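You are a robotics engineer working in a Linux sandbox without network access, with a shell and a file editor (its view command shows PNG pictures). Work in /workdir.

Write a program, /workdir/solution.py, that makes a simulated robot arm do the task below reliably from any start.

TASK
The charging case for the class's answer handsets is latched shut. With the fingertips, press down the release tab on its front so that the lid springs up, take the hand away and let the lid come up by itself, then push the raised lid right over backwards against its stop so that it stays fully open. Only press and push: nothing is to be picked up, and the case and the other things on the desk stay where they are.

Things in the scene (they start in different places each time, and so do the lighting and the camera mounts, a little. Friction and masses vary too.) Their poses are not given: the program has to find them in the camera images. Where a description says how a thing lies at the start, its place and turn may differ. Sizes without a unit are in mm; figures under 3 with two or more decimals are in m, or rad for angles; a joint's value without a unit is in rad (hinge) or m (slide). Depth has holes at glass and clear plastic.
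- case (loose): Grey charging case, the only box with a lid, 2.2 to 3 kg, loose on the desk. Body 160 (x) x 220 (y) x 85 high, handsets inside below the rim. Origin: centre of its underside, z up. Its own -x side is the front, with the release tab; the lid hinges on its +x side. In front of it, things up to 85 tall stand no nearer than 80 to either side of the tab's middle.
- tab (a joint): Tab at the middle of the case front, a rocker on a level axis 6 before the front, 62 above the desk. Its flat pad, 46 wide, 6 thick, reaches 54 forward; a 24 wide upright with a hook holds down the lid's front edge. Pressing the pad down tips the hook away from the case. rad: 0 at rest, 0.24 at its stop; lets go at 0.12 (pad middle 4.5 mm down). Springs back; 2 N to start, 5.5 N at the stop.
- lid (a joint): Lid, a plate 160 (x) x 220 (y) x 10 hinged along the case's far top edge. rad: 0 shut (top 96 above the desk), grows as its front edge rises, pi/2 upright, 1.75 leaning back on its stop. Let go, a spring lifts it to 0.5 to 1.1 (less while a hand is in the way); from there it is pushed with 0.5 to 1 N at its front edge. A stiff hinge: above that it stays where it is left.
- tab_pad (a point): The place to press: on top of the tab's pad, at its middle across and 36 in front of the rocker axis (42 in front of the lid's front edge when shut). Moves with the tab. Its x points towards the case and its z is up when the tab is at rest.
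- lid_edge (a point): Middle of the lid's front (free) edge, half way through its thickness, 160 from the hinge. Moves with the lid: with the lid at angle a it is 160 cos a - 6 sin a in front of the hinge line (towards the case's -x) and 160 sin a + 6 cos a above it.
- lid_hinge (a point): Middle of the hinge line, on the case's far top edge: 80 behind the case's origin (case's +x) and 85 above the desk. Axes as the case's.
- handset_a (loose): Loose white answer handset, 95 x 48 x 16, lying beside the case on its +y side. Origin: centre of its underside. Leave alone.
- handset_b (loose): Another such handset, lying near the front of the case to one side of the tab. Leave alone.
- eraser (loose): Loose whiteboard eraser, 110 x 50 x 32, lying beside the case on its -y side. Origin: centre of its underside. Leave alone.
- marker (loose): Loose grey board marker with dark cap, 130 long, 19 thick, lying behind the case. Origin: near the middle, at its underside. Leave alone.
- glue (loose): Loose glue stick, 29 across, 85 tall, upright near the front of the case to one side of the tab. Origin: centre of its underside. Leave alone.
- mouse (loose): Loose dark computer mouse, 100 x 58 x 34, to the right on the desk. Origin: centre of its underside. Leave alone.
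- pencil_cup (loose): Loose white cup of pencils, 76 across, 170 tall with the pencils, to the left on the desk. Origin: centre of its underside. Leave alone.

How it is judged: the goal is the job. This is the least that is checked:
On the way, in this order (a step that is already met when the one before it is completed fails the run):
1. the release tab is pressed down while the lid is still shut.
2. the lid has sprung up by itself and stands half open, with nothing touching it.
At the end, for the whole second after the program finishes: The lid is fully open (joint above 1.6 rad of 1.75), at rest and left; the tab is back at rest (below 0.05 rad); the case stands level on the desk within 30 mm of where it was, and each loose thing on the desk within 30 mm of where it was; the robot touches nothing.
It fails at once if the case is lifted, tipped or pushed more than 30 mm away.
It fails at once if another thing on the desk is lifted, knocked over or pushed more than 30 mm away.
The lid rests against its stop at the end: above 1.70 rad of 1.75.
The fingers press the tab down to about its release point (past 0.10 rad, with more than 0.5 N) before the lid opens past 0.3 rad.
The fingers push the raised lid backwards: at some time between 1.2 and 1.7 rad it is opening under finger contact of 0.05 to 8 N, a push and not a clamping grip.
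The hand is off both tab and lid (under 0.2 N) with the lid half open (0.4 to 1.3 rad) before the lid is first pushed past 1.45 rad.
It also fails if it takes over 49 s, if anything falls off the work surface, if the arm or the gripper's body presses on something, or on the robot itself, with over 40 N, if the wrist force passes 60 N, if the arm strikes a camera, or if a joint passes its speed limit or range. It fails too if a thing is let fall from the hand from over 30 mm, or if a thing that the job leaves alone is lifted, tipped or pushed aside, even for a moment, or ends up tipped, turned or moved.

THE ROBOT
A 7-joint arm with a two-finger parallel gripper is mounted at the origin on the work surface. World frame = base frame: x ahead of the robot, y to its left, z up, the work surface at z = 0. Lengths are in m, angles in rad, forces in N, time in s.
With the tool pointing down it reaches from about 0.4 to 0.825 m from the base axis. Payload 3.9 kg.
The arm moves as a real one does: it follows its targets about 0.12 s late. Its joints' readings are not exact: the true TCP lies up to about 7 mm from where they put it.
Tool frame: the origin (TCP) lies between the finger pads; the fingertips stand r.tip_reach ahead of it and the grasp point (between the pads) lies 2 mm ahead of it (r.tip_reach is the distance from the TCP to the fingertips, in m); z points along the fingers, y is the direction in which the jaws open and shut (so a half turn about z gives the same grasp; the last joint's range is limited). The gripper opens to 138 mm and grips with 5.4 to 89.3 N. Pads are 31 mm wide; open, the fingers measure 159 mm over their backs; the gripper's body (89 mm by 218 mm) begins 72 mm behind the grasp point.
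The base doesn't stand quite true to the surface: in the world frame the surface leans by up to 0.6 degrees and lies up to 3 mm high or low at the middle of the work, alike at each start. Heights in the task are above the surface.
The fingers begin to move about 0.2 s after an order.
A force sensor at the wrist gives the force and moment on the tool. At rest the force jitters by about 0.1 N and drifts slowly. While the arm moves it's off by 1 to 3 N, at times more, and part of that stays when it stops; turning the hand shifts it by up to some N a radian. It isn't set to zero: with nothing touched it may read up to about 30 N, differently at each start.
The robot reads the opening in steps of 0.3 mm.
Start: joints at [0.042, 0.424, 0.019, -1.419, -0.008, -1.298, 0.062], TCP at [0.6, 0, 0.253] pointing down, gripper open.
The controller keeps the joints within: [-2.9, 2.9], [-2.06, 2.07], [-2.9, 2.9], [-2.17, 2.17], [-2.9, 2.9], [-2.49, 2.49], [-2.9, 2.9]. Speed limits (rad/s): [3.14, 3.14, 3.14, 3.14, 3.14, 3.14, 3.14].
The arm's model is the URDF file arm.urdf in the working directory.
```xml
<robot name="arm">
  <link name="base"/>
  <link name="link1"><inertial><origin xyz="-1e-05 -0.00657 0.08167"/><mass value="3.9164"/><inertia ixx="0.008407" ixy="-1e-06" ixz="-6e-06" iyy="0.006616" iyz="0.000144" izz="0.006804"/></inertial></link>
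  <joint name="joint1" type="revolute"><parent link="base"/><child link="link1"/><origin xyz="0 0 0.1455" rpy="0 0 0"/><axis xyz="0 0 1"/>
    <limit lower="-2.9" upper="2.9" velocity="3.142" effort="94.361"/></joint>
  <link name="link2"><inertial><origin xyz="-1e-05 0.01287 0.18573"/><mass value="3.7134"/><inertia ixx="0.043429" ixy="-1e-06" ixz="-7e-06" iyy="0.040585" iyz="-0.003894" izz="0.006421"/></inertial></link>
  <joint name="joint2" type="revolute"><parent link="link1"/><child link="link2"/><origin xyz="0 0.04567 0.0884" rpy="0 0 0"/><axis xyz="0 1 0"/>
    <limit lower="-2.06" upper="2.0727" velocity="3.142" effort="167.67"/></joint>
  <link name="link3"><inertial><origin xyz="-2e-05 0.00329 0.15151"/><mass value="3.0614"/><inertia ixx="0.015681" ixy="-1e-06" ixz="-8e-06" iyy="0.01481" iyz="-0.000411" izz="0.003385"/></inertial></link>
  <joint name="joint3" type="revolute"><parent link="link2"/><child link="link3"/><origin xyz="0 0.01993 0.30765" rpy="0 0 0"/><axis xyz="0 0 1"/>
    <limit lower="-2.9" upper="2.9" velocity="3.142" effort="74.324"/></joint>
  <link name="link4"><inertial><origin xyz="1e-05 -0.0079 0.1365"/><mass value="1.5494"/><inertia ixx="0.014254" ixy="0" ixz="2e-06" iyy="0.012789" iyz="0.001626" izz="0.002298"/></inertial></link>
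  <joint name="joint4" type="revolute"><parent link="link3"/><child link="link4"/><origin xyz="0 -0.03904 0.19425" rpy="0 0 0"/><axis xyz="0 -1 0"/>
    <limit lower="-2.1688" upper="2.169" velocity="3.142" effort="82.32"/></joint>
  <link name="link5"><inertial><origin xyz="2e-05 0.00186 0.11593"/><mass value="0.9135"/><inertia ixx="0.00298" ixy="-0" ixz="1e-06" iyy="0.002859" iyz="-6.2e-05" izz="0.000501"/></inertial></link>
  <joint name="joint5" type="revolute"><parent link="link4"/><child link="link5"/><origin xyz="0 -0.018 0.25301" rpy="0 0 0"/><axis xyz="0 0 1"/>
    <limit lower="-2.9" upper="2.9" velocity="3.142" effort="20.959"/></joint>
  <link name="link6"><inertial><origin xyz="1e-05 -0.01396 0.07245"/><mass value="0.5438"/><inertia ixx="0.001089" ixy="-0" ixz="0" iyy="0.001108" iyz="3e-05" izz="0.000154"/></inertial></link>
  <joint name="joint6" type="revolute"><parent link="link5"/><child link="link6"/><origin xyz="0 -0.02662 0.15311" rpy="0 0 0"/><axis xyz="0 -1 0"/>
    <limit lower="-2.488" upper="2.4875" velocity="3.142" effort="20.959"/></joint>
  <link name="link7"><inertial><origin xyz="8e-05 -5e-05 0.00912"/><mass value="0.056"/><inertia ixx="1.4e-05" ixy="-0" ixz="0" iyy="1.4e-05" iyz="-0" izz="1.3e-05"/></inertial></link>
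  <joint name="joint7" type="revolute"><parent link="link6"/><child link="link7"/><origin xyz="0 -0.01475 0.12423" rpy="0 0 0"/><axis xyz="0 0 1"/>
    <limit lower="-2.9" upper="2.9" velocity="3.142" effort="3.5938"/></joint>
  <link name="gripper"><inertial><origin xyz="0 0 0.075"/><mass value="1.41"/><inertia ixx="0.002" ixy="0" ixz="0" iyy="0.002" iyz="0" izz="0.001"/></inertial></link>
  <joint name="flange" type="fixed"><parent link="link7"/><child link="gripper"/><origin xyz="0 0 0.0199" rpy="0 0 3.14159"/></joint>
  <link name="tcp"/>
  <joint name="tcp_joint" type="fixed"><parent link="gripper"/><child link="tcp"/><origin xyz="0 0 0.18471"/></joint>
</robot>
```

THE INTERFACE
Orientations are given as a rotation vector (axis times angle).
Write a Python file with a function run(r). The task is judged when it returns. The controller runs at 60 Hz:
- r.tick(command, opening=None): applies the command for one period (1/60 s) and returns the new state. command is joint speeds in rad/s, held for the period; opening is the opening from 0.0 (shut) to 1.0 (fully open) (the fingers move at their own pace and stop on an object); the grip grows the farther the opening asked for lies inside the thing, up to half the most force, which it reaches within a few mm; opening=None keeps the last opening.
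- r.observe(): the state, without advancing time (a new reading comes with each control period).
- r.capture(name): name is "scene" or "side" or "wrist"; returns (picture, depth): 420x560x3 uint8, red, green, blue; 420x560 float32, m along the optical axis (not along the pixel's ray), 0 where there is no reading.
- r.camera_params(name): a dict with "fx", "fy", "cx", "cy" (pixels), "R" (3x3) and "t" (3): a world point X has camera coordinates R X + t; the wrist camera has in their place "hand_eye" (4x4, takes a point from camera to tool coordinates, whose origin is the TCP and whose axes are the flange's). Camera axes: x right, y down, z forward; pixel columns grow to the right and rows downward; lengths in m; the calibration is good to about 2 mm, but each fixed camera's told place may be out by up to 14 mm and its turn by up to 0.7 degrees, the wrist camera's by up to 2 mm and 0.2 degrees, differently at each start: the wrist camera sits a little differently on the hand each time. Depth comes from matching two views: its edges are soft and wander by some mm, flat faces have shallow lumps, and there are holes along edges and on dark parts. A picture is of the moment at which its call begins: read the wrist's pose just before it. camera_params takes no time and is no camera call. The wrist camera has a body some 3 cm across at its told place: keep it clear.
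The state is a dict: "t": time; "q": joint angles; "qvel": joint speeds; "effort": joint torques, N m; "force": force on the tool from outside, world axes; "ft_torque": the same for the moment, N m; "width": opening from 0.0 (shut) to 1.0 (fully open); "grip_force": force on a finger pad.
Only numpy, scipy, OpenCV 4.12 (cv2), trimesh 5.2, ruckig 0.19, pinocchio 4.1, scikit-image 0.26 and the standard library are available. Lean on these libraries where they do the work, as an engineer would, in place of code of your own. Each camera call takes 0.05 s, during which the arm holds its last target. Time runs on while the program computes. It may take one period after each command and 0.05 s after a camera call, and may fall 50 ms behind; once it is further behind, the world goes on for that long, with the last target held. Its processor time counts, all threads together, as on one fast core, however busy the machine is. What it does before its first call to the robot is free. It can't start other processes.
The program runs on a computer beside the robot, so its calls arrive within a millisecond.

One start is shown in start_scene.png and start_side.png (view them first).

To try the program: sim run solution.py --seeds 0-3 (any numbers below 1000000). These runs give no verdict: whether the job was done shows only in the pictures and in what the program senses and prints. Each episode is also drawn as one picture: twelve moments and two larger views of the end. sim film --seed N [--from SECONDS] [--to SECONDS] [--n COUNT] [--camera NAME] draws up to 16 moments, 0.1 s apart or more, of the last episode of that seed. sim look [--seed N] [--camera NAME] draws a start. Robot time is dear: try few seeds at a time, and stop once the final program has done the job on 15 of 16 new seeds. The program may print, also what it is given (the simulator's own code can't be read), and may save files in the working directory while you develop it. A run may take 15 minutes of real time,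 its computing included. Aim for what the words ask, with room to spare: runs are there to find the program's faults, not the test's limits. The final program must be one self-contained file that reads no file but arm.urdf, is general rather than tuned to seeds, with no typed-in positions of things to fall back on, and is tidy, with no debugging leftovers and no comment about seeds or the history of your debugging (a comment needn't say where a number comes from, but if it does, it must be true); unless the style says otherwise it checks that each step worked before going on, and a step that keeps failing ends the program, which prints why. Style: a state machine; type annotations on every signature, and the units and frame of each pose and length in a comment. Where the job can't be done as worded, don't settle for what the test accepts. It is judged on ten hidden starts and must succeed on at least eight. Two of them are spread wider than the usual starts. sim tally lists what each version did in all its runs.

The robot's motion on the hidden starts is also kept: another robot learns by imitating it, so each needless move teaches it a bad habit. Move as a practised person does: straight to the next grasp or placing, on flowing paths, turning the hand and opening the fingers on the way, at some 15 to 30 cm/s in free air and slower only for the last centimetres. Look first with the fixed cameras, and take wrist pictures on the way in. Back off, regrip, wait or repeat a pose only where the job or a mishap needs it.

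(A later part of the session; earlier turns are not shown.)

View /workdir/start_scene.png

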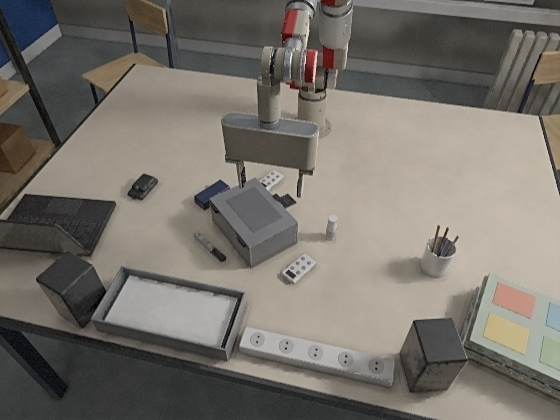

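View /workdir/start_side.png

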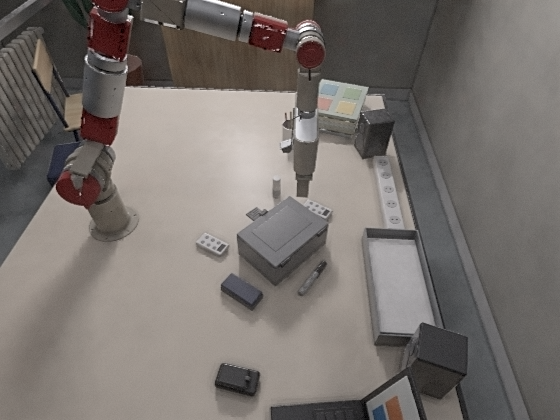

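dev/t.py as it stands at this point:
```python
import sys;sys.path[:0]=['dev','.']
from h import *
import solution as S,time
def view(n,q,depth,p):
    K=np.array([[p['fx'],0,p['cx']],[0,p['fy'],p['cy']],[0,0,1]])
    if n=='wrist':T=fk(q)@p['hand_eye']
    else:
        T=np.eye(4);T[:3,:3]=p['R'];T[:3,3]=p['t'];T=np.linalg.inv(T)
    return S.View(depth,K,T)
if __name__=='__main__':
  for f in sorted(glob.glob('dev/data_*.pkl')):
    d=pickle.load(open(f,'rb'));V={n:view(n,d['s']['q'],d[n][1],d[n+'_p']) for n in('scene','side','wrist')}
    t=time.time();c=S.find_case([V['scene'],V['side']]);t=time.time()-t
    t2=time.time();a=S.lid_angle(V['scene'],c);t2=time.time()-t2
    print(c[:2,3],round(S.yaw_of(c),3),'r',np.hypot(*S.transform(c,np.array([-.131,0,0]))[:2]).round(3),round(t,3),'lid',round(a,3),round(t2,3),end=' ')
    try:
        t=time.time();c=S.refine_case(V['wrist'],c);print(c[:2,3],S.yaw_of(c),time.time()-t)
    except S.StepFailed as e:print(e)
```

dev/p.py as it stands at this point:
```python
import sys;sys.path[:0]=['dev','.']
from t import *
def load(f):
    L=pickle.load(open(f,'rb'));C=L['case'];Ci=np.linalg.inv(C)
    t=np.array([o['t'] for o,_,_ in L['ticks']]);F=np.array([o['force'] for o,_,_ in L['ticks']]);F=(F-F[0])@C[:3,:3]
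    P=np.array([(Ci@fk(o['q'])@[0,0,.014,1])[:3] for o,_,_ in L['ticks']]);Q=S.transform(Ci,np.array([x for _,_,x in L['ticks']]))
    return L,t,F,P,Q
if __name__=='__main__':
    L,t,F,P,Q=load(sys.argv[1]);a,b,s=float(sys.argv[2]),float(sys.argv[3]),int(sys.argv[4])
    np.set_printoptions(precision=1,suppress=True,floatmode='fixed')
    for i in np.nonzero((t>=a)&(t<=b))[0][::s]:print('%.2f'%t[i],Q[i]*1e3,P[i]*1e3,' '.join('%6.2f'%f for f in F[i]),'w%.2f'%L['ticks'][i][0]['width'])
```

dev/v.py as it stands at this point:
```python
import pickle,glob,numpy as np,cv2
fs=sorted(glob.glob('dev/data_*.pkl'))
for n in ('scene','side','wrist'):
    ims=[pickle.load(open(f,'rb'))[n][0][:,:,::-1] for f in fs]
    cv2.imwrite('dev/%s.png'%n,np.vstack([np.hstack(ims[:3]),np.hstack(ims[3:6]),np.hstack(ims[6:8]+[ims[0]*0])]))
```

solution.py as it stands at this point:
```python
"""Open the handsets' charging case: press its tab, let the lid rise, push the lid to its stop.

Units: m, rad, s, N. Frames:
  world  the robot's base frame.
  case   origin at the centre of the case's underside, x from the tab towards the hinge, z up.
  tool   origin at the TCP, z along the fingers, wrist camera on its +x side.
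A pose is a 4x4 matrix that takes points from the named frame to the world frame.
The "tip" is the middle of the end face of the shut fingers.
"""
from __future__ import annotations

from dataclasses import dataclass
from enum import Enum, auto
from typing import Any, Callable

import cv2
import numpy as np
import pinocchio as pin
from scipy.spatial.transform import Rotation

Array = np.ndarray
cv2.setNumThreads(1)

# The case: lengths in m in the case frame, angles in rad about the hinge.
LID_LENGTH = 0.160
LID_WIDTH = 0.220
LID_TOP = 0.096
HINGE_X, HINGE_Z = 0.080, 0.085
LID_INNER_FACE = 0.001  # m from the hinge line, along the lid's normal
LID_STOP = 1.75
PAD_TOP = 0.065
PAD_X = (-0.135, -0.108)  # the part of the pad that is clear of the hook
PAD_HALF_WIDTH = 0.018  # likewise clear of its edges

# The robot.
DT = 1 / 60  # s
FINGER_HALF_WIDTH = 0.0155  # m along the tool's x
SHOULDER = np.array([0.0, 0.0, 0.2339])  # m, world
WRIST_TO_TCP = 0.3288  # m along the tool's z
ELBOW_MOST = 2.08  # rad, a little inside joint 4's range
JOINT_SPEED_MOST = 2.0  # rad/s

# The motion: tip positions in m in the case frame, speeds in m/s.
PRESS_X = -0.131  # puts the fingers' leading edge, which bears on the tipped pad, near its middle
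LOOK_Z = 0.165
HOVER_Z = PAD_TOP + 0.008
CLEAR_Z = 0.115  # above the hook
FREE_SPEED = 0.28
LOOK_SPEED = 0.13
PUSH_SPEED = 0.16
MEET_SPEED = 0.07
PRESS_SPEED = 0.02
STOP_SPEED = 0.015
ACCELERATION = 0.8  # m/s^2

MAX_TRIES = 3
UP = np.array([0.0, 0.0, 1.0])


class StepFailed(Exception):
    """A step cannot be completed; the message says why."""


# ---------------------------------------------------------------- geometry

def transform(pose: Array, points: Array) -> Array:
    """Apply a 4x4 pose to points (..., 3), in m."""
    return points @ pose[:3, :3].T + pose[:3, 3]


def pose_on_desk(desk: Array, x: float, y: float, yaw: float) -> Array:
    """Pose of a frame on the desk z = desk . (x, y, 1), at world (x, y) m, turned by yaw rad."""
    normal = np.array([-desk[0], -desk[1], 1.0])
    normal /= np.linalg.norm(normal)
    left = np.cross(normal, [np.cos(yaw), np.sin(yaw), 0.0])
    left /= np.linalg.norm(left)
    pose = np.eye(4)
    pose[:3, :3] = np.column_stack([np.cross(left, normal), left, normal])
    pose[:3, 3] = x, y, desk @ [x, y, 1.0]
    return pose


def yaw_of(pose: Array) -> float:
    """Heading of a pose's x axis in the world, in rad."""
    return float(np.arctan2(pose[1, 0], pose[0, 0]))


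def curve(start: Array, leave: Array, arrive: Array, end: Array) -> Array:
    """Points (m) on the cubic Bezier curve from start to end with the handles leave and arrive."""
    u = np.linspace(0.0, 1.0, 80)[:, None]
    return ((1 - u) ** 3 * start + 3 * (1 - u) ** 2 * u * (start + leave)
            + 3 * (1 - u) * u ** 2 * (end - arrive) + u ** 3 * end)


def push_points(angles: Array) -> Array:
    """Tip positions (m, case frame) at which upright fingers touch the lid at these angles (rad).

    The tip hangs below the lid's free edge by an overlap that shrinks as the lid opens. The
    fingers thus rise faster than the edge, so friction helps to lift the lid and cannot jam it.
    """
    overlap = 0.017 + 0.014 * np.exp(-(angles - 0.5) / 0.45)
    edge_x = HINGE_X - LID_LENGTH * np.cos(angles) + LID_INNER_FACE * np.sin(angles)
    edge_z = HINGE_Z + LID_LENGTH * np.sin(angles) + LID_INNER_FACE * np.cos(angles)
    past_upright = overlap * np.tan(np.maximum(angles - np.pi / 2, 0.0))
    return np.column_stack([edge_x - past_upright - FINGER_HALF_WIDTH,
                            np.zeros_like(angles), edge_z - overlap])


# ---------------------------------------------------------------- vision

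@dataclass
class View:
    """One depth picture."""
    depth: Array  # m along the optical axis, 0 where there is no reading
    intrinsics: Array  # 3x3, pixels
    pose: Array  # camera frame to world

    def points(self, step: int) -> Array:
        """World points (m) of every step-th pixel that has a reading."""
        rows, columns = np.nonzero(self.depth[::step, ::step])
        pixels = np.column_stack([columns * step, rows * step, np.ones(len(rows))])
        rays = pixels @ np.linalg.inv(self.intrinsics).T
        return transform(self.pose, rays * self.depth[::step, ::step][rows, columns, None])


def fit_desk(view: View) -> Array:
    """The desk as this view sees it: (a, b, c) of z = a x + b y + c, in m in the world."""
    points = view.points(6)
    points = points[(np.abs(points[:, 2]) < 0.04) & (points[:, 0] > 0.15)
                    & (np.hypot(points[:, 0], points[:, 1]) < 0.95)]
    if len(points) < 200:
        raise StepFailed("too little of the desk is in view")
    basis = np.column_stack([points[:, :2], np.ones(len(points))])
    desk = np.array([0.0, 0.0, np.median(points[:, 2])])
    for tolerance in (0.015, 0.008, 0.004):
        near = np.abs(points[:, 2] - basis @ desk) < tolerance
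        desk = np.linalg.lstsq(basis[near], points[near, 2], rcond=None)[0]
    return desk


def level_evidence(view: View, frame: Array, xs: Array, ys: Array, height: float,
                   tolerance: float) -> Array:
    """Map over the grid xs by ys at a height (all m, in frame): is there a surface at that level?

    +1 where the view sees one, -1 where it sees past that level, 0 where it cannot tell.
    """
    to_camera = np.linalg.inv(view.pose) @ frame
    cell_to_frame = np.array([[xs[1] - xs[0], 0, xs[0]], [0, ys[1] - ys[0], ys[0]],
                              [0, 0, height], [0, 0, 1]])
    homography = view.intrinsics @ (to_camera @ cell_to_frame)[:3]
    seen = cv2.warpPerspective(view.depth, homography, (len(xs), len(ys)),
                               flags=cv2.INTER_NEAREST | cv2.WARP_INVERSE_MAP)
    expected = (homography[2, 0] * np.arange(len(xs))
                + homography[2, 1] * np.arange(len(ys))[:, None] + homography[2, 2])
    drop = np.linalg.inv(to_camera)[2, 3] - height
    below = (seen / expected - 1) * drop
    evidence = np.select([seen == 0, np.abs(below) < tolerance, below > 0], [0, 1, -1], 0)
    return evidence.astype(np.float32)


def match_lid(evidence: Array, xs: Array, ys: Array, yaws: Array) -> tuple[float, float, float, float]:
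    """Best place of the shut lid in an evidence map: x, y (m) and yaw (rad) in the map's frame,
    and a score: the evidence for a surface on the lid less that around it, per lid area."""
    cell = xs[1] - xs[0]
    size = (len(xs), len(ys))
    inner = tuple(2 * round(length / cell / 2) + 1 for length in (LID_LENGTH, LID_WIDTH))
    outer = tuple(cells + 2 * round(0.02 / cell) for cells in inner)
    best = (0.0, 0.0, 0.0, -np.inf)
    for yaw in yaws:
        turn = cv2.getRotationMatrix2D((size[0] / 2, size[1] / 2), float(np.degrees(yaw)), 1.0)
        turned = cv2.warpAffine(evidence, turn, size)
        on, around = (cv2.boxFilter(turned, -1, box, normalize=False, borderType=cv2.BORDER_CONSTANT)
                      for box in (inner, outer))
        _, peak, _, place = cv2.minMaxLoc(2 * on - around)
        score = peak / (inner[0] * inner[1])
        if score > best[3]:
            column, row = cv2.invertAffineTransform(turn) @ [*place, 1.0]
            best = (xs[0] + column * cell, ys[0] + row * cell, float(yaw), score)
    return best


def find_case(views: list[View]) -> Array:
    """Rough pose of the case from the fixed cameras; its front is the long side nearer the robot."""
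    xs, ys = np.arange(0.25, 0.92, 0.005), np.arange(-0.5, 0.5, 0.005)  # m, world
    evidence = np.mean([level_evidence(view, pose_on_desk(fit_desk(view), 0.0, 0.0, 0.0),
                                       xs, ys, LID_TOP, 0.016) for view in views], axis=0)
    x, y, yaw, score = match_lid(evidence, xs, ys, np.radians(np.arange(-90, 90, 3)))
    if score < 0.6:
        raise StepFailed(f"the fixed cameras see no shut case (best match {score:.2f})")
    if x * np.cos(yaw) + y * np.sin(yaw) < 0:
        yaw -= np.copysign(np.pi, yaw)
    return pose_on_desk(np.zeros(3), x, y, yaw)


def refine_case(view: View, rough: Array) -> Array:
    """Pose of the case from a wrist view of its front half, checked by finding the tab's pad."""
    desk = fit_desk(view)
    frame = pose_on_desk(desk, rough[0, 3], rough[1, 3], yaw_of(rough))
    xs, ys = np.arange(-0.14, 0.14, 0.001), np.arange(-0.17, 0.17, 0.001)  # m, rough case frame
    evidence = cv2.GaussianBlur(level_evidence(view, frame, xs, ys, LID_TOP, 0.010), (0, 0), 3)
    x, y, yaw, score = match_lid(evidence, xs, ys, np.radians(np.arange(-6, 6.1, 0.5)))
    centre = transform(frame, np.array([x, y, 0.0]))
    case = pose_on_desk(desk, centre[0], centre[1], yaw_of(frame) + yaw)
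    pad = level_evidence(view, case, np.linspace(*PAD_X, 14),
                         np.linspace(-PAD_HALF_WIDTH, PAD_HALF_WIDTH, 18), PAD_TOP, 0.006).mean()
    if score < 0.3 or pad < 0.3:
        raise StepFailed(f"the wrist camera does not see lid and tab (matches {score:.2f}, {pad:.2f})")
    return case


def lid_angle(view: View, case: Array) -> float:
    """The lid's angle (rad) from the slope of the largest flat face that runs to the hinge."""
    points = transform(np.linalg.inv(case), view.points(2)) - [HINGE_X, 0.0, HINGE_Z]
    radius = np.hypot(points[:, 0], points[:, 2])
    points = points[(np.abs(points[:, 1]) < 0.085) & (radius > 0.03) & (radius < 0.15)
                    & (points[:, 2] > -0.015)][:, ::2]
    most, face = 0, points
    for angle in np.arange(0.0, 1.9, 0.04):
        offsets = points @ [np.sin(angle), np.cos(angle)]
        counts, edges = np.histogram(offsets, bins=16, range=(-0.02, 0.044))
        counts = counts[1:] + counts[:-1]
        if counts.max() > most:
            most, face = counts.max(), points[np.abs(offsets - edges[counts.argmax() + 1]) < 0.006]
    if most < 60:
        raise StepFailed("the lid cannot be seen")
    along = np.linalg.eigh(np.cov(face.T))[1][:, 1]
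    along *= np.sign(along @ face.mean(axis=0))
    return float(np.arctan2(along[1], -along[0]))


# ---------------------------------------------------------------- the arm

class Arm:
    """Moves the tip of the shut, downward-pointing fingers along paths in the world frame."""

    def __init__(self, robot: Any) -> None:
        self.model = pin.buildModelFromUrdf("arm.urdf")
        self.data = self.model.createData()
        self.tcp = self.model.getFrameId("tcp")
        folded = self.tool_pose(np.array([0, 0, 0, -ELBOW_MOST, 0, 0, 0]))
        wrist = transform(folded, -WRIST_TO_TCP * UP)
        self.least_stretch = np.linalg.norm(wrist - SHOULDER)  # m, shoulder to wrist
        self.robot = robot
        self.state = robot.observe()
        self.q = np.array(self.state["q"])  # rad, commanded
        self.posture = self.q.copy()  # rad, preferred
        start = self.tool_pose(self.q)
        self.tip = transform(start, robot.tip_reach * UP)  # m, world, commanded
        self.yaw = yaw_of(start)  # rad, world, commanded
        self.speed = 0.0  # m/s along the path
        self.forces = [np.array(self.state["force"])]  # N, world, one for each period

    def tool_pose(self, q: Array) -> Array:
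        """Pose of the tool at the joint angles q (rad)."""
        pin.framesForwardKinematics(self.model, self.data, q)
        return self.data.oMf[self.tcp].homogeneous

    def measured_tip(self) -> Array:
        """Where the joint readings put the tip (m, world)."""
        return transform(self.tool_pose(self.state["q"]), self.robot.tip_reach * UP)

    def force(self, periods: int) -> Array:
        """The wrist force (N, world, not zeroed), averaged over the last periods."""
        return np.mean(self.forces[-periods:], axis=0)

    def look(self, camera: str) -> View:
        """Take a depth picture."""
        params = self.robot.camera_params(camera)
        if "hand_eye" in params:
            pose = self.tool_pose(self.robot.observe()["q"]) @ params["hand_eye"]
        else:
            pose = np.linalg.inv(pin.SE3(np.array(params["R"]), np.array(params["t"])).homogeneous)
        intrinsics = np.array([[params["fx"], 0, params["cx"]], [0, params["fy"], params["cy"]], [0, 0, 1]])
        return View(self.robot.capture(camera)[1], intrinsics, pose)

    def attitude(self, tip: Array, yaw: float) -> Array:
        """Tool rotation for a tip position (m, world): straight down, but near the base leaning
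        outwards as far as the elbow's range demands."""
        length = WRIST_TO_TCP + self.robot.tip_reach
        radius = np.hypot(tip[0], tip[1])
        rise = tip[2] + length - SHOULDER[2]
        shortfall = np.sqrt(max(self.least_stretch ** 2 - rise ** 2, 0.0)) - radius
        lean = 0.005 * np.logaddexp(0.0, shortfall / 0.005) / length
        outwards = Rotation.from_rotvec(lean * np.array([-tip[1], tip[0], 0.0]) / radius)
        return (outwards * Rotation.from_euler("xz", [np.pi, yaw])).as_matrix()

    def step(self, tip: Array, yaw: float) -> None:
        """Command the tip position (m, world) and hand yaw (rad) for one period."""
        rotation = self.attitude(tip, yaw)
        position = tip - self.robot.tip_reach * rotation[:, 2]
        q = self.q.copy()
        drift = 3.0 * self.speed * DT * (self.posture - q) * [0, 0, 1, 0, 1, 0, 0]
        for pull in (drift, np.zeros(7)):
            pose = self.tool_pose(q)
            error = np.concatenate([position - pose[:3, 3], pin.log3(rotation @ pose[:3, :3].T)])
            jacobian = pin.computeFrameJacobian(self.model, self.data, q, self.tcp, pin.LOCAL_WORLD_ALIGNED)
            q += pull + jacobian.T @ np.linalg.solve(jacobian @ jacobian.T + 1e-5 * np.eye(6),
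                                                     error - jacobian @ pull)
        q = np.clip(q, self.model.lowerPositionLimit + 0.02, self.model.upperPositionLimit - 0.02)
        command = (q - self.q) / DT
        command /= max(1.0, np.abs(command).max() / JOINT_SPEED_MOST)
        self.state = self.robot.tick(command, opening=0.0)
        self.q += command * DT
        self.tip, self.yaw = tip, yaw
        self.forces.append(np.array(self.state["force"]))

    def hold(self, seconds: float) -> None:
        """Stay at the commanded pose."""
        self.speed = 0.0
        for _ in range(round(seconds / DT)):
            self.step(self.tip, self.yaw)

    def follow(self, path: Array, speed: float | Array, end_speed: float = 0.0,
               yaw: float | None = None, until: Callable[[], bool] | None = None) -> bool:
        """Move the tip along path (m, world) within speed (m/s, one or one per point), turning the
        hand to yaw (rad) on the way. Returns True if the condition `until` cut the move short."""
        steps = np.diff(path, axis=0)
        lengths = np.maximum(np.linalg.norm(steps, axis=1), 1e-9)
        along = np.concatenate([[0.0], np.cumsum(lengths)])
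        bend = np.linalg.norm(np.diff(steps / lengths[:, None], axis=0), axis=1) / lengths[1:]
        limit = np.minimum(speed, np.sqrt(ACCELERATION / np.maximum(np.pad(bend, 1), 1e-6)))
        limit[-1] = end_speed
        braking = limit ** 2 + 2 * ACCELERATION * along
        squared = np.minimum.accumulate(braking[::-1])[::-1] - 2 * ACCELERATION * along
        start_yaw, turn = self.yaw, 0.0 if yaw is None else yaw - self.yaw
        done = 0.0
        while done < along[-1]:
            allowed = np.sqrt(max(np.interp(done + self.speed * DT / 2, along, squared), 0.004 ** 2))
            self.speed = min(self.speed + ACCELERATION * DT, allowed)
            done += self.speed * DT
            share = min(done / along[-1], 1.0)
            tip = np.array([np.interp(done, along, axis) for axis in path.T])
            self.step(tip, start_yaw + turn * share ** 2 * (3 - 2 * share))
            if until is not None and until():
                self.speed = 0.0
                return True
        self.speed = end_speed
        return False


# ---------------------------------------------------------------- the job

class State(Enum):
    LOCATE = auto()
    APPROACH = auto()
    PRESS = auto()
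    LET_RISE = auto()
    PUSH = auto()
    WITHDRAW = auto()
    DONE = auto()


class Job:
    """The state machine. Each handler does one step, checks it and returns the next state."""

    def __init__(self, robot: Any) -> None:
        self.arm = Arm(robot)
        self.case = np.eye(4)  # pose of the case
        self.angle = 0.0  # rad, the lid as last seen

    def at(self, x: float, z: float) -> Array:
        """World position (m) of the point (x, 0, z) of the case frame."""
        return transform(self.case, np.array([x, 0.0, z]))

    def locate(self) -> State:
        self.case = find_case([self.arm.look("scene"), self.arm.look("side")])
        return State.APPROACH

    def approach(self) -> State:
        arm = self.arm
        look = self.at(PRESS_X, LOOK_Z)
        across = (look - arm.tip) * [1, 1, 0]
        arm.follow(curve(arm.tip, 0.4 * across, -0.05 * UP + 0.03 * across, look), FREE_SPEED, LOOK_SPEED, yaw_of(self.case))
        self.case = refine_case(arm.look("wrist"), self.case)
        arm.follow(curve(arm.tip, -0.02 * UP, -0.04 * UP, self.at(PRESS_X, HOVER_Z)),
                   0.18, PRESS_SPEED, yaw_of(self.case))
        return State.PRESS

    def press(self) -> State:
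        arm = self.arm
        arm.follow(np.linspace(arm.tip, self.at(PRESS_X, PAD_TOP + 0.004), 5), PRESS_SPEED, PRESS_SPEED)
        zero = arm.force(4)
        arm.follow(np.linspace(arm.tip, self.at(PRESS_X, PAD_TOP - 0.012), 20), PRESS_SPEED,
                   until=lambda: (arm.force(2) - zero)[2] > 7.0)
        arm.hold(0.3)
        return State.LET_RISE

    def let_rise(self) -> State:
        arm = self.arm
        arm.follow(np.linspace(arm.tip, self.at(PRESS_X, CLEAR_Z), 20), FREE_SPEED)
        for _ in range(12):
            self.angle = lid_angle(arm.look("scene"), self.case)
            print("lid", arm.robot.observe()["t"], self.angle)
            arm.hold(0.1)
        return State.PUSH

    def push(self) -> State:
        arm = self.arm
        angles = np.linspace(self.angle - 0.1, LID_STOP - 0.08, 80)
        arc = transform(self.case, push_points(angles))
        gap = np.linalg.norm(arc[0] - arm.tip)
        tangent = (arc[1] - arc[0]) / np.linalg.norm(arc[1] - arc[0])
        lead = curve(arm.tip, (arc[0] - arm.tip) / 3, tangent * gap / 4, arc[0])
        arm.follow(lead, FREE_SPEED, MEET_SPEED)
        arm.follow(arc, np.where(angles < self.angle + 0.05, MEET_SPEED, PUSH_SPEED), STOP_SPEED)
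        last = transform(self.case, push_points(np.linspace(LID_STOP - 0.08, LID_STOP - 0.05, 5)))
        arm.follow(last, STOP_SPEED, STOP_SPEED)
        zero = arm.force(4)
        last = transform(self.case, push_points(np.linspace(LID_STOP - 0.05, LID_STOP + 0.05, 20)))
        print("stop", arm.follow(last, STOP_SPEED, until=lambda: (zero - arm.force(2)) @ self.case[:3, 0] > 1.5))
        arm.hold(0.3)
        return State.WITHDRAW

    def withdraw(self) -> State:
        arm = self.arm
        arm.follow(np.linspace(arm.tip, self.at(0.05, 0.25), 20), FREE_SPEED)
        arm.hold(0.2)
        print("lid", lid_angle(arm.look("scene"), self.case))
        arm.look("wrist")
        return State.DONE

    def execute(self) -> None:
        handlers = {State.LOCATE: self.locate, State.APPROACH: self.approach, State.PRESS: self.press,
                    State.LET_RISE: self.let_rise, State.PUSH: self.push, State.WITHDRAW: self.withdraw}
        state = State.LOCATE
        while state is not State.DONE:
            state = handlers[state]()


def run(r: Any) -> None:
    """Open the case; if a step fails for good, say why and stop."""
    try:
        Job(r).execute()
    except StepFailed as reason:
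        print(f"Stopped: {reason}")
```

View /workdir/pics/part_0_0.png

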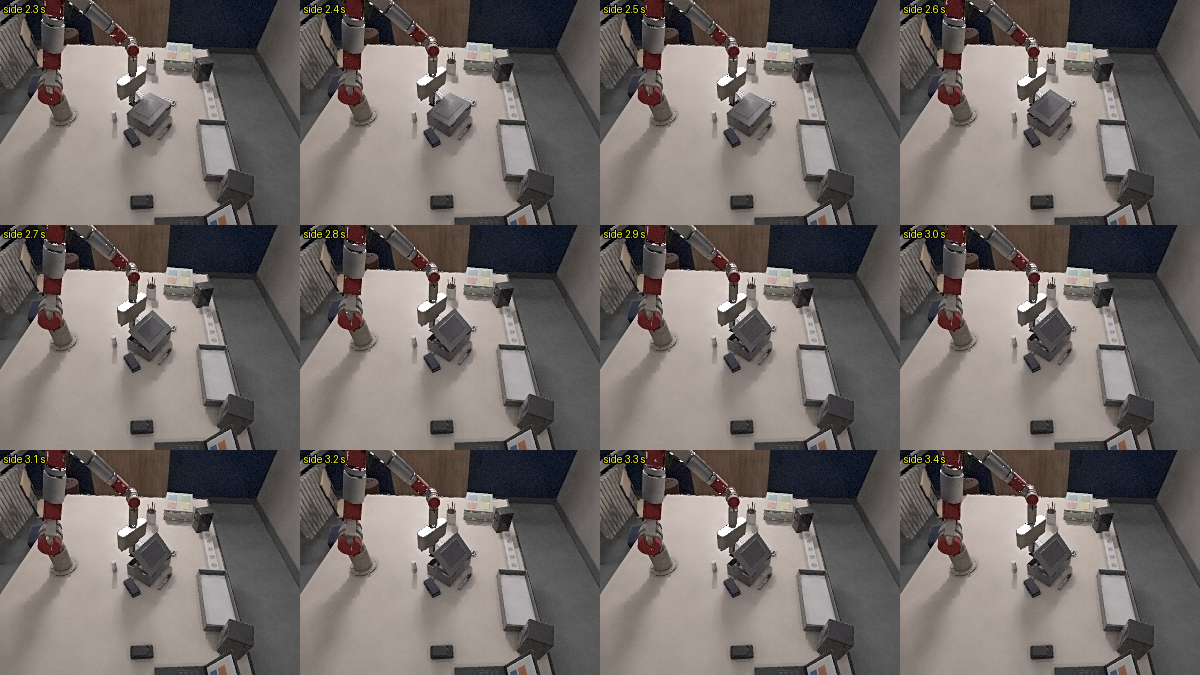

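```bash
cd /workdir; cat > dev/cup.py <<'E'
import sys;sys.path[:0]=['dev','.']
from t import *
def rep(V,c):
    out=[]
    for n in('scene','side'):
        P=V[n].points(1);P[:,2]-=np.c_[P[:,:2],np.ones(len(P))]@S.fit_desk(V[n])
        P=P[(P[:,2]>.105)&(P[:,2]<.19)&(P[:,0]>.25)&(P[:,0]<.72)&(P[:,1]>.2)&(P[:,1]<.7)]
        if len(P):
            m=np.median(P,0);out.append((m.round(3),S.transform(np.linalg.inv(c),m)[:2].round(3),len(P)))
    print('case',c[:2,3].round(3),round(S.yaw_of(c),2),out[:1])
for f in sorted(glob.glob('dev/data_*.pkl')):
    d=pickle.load(open(f,'rb'));V={n:view(n,d['s']['q'],d[n][1],d[n+'_p']) for n in('scene','side')}
    rep(V,S.find_case(list(V.values())))
for f in sorted(glob.glob('dev/log_*.pkl')):
    L=pickle.load(open(f,'rb'));V={n:view(n,o['q'],c[1],p) for n,o,c,p in L['caps'][:2]};rep(V,L['case'])
E
python3 dev/cup.py
```

```text
case [0.517 0.014] -0.58 [(array([0.48 , 0.473, 0.107]), array([-0.281,  0.364]), 11)]
case [ 0.608 -0.119] 0.31 [(array([0.512, 0.414, 0.112]), array([0.073, 0.536]), 29)]
case [0.555 0.061] 0.16 [(array([0.49 , 0.493, 0.117]), array([0.003, 0.437]), 5)]
case [0.591 0.187] 0.1 [(array([0.475, 0.48 , 0.109]), array([-0.084,  0.303]), 4)]
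case [0.532 0.113] 0.16 [(array([0.492, 0.454, 0.108]), array([0.014, 0.343]), 4)]
case [0.593 0.077] -0.37 [(array([0.509, 0.438, 0.114]), array([-0.208,  0.306]), 28)]
case [0.625 0.045] 0.42 [(array([0.462, 0.429, 0.11 ]), array([0.007, 0.417]), 5)]
case [0.578 0.214] -0.16 [(array([0.456, 0.519, 0.119]), array([-0.169,  0.283]), 54)]
case [0.572 0.193] 0.17 [(array([0.475, 0.48 , 0.109]), array([-0.046,  0.3  ]), 4)]
case [0.509 0.018] -0.58 [(array([0.48 , 0.473, 0.107]), array([-0.272,  0.366]), 11)]
```

```bash
cd /workdir; cat > dev/edit.py <<'E'
s=open('solution.py').read()
def rep(a,b):
    global s
    assert s.count(a)==1,a
    s=s.replace(a,b)
def between(a,b,new):
    global s
    i=s.index(a);j=s.index(b,i) if b else len(s);s=s[:i]+new+s[j:]
rep("from dataclasses import dataclass\n","from collections import Counter, deque\nfrom dataclasses import dataclass\n")
between("# The case: lengths","class StepFailed",'''# The case: lengths in m in the case frame, angles in rad about the hinge.
LID_LENGTH = 0.160
LID_WIDTH = 0.220
LID_TOP = 0.096
HINGE_X, HINGE_Z = 0.080, 0.085
LID_INNER_FACE, LID_MIDDLE = 0.001, 0.006  # from the hinge line, along the lid's normal
LID_RISEN = 0.4
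LID_OPEN = 1.71
LID_STOP = 1.75
PAD_TOP = 0.065
PAD_X = (-0.135, -0.108)  # the part of the pad that is clear of the hook
PAD_HALF_WIDTH = 0.018  # likewise, clear of the pad's sides

# The robot.
DT = 1 / 60  # s
LAG = 0.125  # s by which the arm trails its command
TIP_HALF_WIDTH = 0.013  # m along the tool's x
SHOULDER = np.array([0.0, 0.0, 0.2339])  # m, world
WRIST_TO_TCP = 0.3288  # m along the tool's z
ELBOW_BENDS = (2.11, 0.6)  # rad, the most and the least that joint 4 is asked to bend
JOINT_SPEED_MOST = 2.0  # rad/s
EDGE_SPREAD = 0.0025  # m by which the lid's front edge stands out too far in wrist depth

# The motion: tip positions and distances in m in the case frame.
PRESS_X = -0.131  # puts the fingers' leading edge, which bears on the tipped pad, near its middle
LOOK_Z = 0.165
HOVER_Z = PAD_TOP + 0.004
CLEAR_Z = 0.115  # above the hook
PRESS_DEPTH = 0.006  # between the tab's release point and its stop
PRESS_DEEPER = 0.0015  # added on each further try
STOP_MARGIN = 0.005  # the stop is felt for from this far before its expected place
STOP_SEARCH = 0.016  # and over this distance

# Speeds in m/s.
FREE_SPEED = 0.26
LOOK_SPEED = 0.13
PUSH_SPEED = 0.16
MEET_SPEED = 0.11
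PRESS_SPEED = 0.02
STOP_SPEED = 0.009
ACCELERATION = 0.7  # m/s^2
EASING = 5.0  # 1/s: speed allowed per distance left to a gentle touch

# Forces in N.
PAD_TOUCH_FORCE = 1.3
PAD_FORCE_MOST = 9.0
STOP_FORCE = 1.6
JAM_FORCE = 5.5

MAX_TRIES = 3
UP = np.array([0.0, 0.0, 1.0])


''')
rep("FINGER_HALF_WIDTH","TIP_HALF_WIDTH")
rep('''def push_points(''','''def eased(path: Array, speed: float | Array, touch_speed: float) -> Array:
    """Speed limits (m/s) for the points of path (m) that ease off to touch_speed at its end."""
    return np.minimum(speed, touch_speed + EASING * np.linalg.norm(path - path[-1], axis=1))


def push_points(''')
rep("np.array([x, y, 0.0]))","np.array([x + EDGE_SPREAD, y, 0.0]))")
rep('''def lid_angle(view: View, case: Array) -> float:
    """The lid's angle (rad) from the slope of the largest flat face that runs to the hinge."""
    points = transform(np.linalg.inv(case), view.points(2)) - [HINGE_X, 0.0, HINGE_Z]
    radius = np.hypot(points[:, 0], points[:, 2])
''','''def about_hinge(view: View, case: Array) -> tuple[Array, Array]:
    """A view's points (m, case axes, from the hinge's middle) and their distances from its line."""
    points = transform(np.linalg.inv(case), view.points(2)) - [HINGE_X, 0.0, HINGE_Z]
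    return points, np.hypot(points[:, 0], points[:, 2])


def lid_angle(view: View, case: Array) -> float:
    """The lid's angle (rad) from the slope of the largest flat face that runs to the hinge."""
    points, radius = about_hinge(view, case)
''')
rep('''    return float(np.arctan2(along[1], -along[0]))
''','''    return float(np.arctan2(along[1], -along[0]))


def upright_lid_angle(view: View, case: Array) -> float:
    """The angle (rad) of the nearly upright lid from a wrist view down on to its free edge."""
    points, radius = about_hinge(view, case)
    beside_fingers = (np.abs(points[:, 1]) > 0.03) & (np.abs(points[:, 1]) < 0.09)
    edge = points[beside_fingers & (np.abs(radius - LID_LENGTH) < 0.007) & (points[:, 2] > 0.12)]
    if len(edge) < 50:
        raise StepFailed("the lid's edge is not under the wrist camera")
    return float(np.median(np.arctan2(edge[:, 2], -edge[:, 0])) - LID_MIDDLE / LID_LENGTH)
''')
between("        folded = self.tool_pose","        self.robot = robot",'''        self.stretches = [self.stretch(bend) for bend in ELBOW_BENDS]  # m, least and most
''')
rep('''        self.q = np.array(self.state["q"])  # rad, commanded
''','''        self.q = np.array(self.state["q"])  # rad, the joint readings aimed for
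        self.sent = self.q.copy()  # rad, the start plus all joint motion commanded
        self.sent_lately = deque([self.sent], maxlen=round(LAG / DT))
        self.offset = np.zeros(7)  # rad, mean of the readings less what was sent LAG before
''')
between("    def measured_tip","    def force",'''    def stretch(self, bend: float) -> float:
        """Distance (m) from shoulder to wrist with the elbow bent by bend (rad)."""
        wrist = transform(self.tool_pose(np.array([0, 0, 0, -bend, 0, 0, 0])), -WRIST_TO_TCP * UP)
        return float(np.linalg.norm(wrist - SHOULDER))

''')
between("    def look(","        params =",'''    def meets(self, direction: Array, force: float) -> Callable[[], bool]:
        """A test for a resistance of force (N) more than now to motion along direction (world)."""
        zero = self.force(6)
        return lambda: bool((zero - self.force(2)) @ direction > force)

    def look(self, camera: str) -> View:
        """Take a depth picture."""
''')
between('''        """Tool rotation for a tip''',"        outwards =",'''        """Tool rotation for a tip position (m, world) and yaw (rad): straight down, but at either
        end of the arm's reach leaning as far as the elbow's range demands."""
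        length = WRIST_TO_TCP + self.robot.tip_reach
        radius = np.hypot(tip[0], tip[1])
        rise = tip[2] + length - SHOULDER[2]
        nearest, farthest = np.sqrt(np.maximum(np.square(self.stretches) - rise ** 2, 0.0))
        too_near, too_far = 0.005 * np.logaddexp(0.0, np.array([nearest - radius, radius - farthest]) / 0.005)
        lean = (too_near - too_far) / length
''')
between("        q = np.clip(q, self.model","        self.tip, self.yaw = tip",'''        self.q = np.clip(q, self.model.lowerPositionLimit + 0.03, self.model.upperPositionLimit - 0.03)
        command = (self.q - self.offset - self.sent) / DT
        command /= max(1.0, np.abs(command).max() / JOINT_SPEED_MOST)
        before = self.state["t"]
        self.state = self.robot.tick(command, opening=0.0)
        self.sent_lately.extend([self.sent] * (round((self.state["t"] - before) / DT) - 1))
        self.sent = self.sent + command * DT
        self.sent_lately.append(self.sent)
        self.offset += (self.state["q"] - self.sent_lately[0] - self.offset) / (len(self.forces) + 15)
''')
rep('''            if until is not None and until():
                self.speed = 0.0
''','''            if until is not None and until():
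''')
between("class State(Enum)",None,'''class State(Enum):
    LOCATE = auto()
    APPROACH = auto()
    DESCEND = auto()
    PRESS = auto()
    LET_RISE = auto()
    SIGHT_LID = auto()
    PUSH = auto()
    WITHDRAW = auto()
    DONE = auto()


class Job:
    """The state machine. Each handler does one step and raises StepFailed if it did not work."""

    def __init__(self, robot: Any) -> None:
        self.arm = Arm(robot)
        self.case = np.eye(4)  # pose of the case
        self.angle = 0.0  # rad, the lid as last seen
        self.press_depth = PRESS_DEPTH  # m

    def at(self, x: float, z: float) -> Array:
        """World position (m) of the point (x, 0, z) of the case frame."""
        return transform(self.case, np.array([x, 0.0, z]))

    def line_to(self, end: Array) -> Array:
        """Straight path from the tip to end (m, world)."""
        return np.linspace(self.arm.tip, end, 30)

    def locate(self) -> None:
        """Find the case with the fixed cameras."""
        self.case = find_case([self.arm.look("scene"), self.arm.look("side")])

    def approach(self) -> None:
        """Swing in above the tab, turning the hand square to the case and shutting the fingers."""
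        arm = self.arm
        above = self.at(PRESS_X, LOOK_Z)
        if arm.tip[2] < above[2] + 0.02:
            arm.follow(self.line_to(above), LOOK_SPEED, yaw=yaw_of(self.case))
            arm.hold(LAG)
        else:
            path = curve(arm.tip, 0.4 * (above - arm.tip) * [1, 1, 0], -0.05 * UP, above)
            arm.follow(path, FREE_SPEED, LOOK_SPEED, yaw_of(self.case))

    def descend(self) -> None:
        """Correct the aim from a wrist picture taken in passing and come down to the pad."""
        arm = self.arm
        self.case = refine_case(arm.look("wrist"), self.case)
        path = curve(arm.tip, -0.02 * UP, -0.05 * UP, self.at(PRESS_X, HOVER_Z))
        arm.follow(path, eased(path, PUSH_SPEED, PRESS_SPEED), PRESS_SPEED, yaw_of(self.case))
        if arm.state["width"] > 0.05:
            raise StepFailed("the fingers have not shut")

    def press(self) -> None:
        """Feel for the pad and press it past its release point, short of its stop."""
        arm = self.arm
        touched, pressed_home = arm.meets(-UP, PAD_TOUCH_FORCE), arm.meets(-UP, PAD_FORCE_MOST)
        if not arm.follow(self.line_to(self.at(PRESS_X, PAD_TOP - 0.012)), PRESS_SPEED, until=touched):
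            raise StepFailed("the fingers did not meet the tab")
        travel_left = self.press_depth - PRESS_SPEED * LAG
        arm.follow(self.line_to(arm.tip - travel_left * UP), PRESS_SPEED, until=pressed_home)
        arm.hold(LAG)

    def let_rise(self) -> None:
        """Lift the hand off the tab, in front of the lid's sweep, and see that the lid has come up."""
        self.arm.follow(self.line_to(self.at(PRESS_X, CLEAR_Z)), FREE_SPEED)
        self.angle = lid_angle(self.arm.look("scene"), self.case)
        if self.angle < LID_RISEN / 2:
            self.press_depth += PRESS_DEEPER
            raise StepFailed("the lid did not spring up")

    def sight_lid(self) -> None:
        """See where the raised lid has come to rest."""
        for _ in range(10):
            self.arm.hold(0.1)
            before, self.angle = self.angle, lid_angle(self.arm.look("scene"), self.case)
            if self.angle > LID_RISEN and abs(self.angle - before) < 0.05:
                return
        raise StepFailed(f"the lid does not come to rest half open (now at {self.angle:.2f} rad)")

    def push(self) -> None:
        """Meet the lid's edge, carry it over along its arc and feel for the stop."""
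        arm = self.arm
        backwards = self.case[:3, 0]
        last = LID_STOP - STOP_MARGIN / LID_LENGTH
        angles = np.linspace(min(self.angle, last) - 0.1, last, 120)
        arc = transform(self.case, push_points(angles))
        handle = np.linalg.norm(arc[0] - arm.tip) / 3
        tangent = (arc[1] - arc[0]) / np.linalg.norm(arc[1] - arc[0])
        lead = curve(arm.tip, (arc[0] - arm.tip) / 3, handle * tangent, arc[0])[:-1]
        path = np.vstack([lead, arc])
        speeds = np.concatenate([np.full(len(lead), PUSH_SPEED),
                                 np.where(angles < self.angle, MEET_SPEED, PUSH_SPEED)])
        if arm.follow(path, eased(path, speeds, STOP_SPEED), STOP_SPEED, until=arm.meets(backwards, JAM_FORCE)):
            print("The lid resists before its expected stop.")
        elif not arm.follow(self.line_to(arm.tip + STOP_SEARCH * backwards), STOP_SPEED,
                            until=arm.meets(backwards, STOP_FORCE)):
            print("The lid's stop was not felt.")

    def withdraw(self) -> None:
        """Draw the fingers away from the lid and check from above that it stays on its stop."""
        arm = self.arm
        arm.speed = 0.0
        arm.follow(self.line_to(arm.tip - 0.04 * self.case[:3, 0] + 0.01 * UP), PUSH_SPEED)
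        arm.hold(2 * LAG)
        self.angle = upright_lid_angle(arm.look("wrist"), self.case)
        if self.angle < LID_OPEN:
            raise StepFailed(f"the lid stands at {self.angle:.2f} rad, short of its stop")

    def execute(self) -> None:
        """Run the states until the job is done or one of them has failed MAX_TRIES times."""
        table = {  # state: handler, next state if it worked, next state if it failed
            State.LOCATE: (self.locate, State.APPROACH, State.LOCATE),
            State.APPROACH: (self.approach, State.DESCEND, State.LOCATE),
            State.DESCEND: (self.descend, State.PRESS, State.LOCATE),
            State.PRESS: (self.press, State.LET_RISE, State.APPROACH),
            State.LET_RISE: (self.let_rise, State.SIGHT_LID, State.APPROACH),
            State.SIGHT_LID: (self.sight_lid, State.PUSH, State.SIGHT_LID),
            State.PUSH: (self.push, State.WITHDRAW, State.WITHDRAW),
            State.WITHDRAW: (self.withdraw, State.DONE, State.SIGHT_LID),
        }
        failures: Counter[State] = Counter()
        state = State.LOCATE
        while state is not State.DONE:
            handler, if_worked, if_failed = table[state]
            try:
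                handler()
                state = if_worked
            except StepFailed as reason:
                failures[state] += 1
                print(f"{state.name} failed: {reason}.")
                self.arm.speed = 0.0
                if failures[state] == MAX_TRIES:
                    print(f"Giving up after {MAX_TRIES} tries.")
                    return
                state = if_failed
        print(f"The lid is open, at {self.angle:.2f} rad.")


def run(r: Any) -> None:
    """Open the charging case."""
    Job(r).execute()
''')
rep('''            print("The lid resists before its expected stop.")
        elif not''','''            raise StepFailed("the lid resists before its expected stop")
        if not''')
rep('''print("The lid's stop was not felt.")''','''raise StepFailed("the lid's stop was not felt")''')
rep('''        """Lift the hand off the tab, in front of the lid's sweep, and see that the lid has come up."""
        self.arm.follow(self.line_to(self.at(PRESS_X, CLEAR_Z)), FREE_SPEED)
''','''        """Lift the hand off the tab, in front of the lid's sweep, and see that the lid has come up."""
        self.arm.follow(self.line_to(self.at(PRESS_X, CLEAR_Z)), PUSH_SPEED)
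''')
s=s.replace("PUSH_SPEED","NEAR_SPEED")
open('solution.py','w').write(s)
E
python3 dev/edit.py
cat > dev/r.py <<'E'
import sys;sys.path[:0]=['dev','.']
from p import *
for f in sys.argv[1:]:
    L,t,F,P,Q=load(f);st=dict(L['states']);w=lambda a,b:(t>=st[a])&(t<=(st[b] if b else 99))
    k=w('press','sight_lid');i0=np.argmax(k);z=F[i0-6:i0].mean(0);Fz=F[k,2]-z[2];Pk=P[k];ic=np.argmax(Fz>1.3)
    s='contact %s travel %.1f Fz %.1f pre %.1f'%((Pk[ic]*1e3).round(1),(Pk[ic,2]-Pk[:,2].min())*1e3,Fz.max(),np.abs(Fz[:max(ic-2,1)]).max())
    k=w('push','withdraw');i0=np.argmax(k);z=F[i0-6:i0].mean(0);s+=' | pushF %.1f'%(z[0]-F[k,0][:-15]).max()
    iw=np.argmax(t>st['withdraw']);z=F[iw-25:iw-8].mean(0);s+=' stop x %.1f cmd %.1f y %.1f F %s sd %.2f'%(P[:,0][iw:].max()*1e3,Q[iw-1,0]*1e3,P[iw,1]*1e3,(z-F[iw-3:iw+12])[:,0].max().round(1),F[iw-25:iw-8,0].std())
    an=[S.lid_angle(view(n,o['q'],c[1],p),L['case']) for n,o,c,p in L['caps'][2:] if n=='scene']
    n,o,c,p=L['caps'][-1];s+=' | lid %s end %.3f'%(np.round(an,2),S.upright_lid_angle(view(n,o['q'],c[1],p),L['case']))
    print(f[8:-4],s,'q4 %.2f'%min(o['q'][3] for o,_,_ in L['ticks']))
E
cat > dev/go.sh <<'E'
cat solution.py dev/tail.py > trial.py; sim run trial.py --seeds $1 > dev/out.txt; grep -v -e drawn -e printed dev/out.txt | sed 's/(forces.*limit)//' ; python3 dev/r.py $(grep -o 'dev/log_[0-9]*.pkl' dev/out.txt); grep drawn dev/out.txt | tail -1
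E
rm dev/log_*; bash dev/go.sh 0-3
```

```text
seed 0: ran (8.38 s)
  peaks : {'wrist_N': 4.9, 'joint_speed': 0.39}
    The lid is open, at 1.75 rad.
    [('locate', 0.0), ('approach', 0.1), ('descend', 1.27), ('press', 2.2), ('let_rise', 2.7), ('sight_lid', 3.32), ('push', 3.47), ('withdraw', 6.28)] 7.0833 [ 0.5109  0.0171 -0.0069] -0.576
    dev/log_97041.pkl
seed 1: ran (8.37 s)
  peaks : {'wrist_N': 4.89, 'joint_speed': 0.18}
    The lid is open, at 1.74 rad.
    [('locate', 0.0), ('approach', 0.1), ('descend', 1.3), ('press', 2.23), ('let_rise', 2.82), ('sight_lid', 3.45), ('push', 3.6), ('withdraw', 6.27)] 7.0667 [ 0.5747  0.1928 -0.0051] 0.175
    dev/log_80622.pkl
seed 2: ran (8.43 s)
  peaks : {'wrist_N': 5.78, 'joint_speed': 0.23}
    The lid is open, at 1.75 rad.
    [('locate', 0.0), ('approach', 0.1), ('descend', 1.15), ('press', 2.08), ('let_rise', 2.63), ('sight_lid', 3.27), ('push', 3.42), ('withdraw', 6.33)] 7.1333 [ 0.5423  0.0545 -0.0053] 0.122
    dev/log_111778.pkl
seed 3: ran (8.32 s)
  peaks : {'wrist_N': 5.09, 'joint_speed': 0.27}
    The lid is open, at 1.74 rad.
    [('locate', 0.0), ('approach', 0.1), ('descend', 1.23), ('press', 2.18), ('let_rise', 2.77), ('sight_lid', 3.4), ('push', 3.55), ('withdraw', 6.22)] 7.0167 [ 0.5953 -0.1145 -0.0054] 0.279
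    dev/log_120926.pkl
4 run
97041 contact [-131.9   -2.9   66.4] travel 6.2 Fz 5.5 pre 0.6 | pushF 2.5 stop x 92.8 cmd 94.6 y -1.0 F 3.7 sd 0.24 | lid [0.77 0.77] end 1.747 q4 -2.11
80622 contact [-133.    -1.8   64.4] travel 5.6 Fz 5.7 pre 1.1 | pushF 2.7 stop x 91.9 cmd 93.1 y -2.5 F 2.8 sd 0.27 | lid [0.73 0.72] end 1.744 q4 -2.00
111778 contact [-133.9   -1.5   65.2] travel 5.9 Fz 5.4 pre 0.5 | pushF 3.6 stop x 93.3 cmd 95.4 y -0.8 F 3.3 sd 0.19 | lid [0.68 0.68] end 1.749 q4 -2.11
120926 contact [-133.8    0.4   64.4] travel 5.6 Fz 5.3 pre 0.4 | pushF 1.5 stop x 91.2 cmd 93.1 y -0.2 F 3.1 sd 0.28 | lid [0.68 0.69] end 1.744 q4 -1.94
seed 3 drawn, picture: /workdir/pics/film_14_3.png
```

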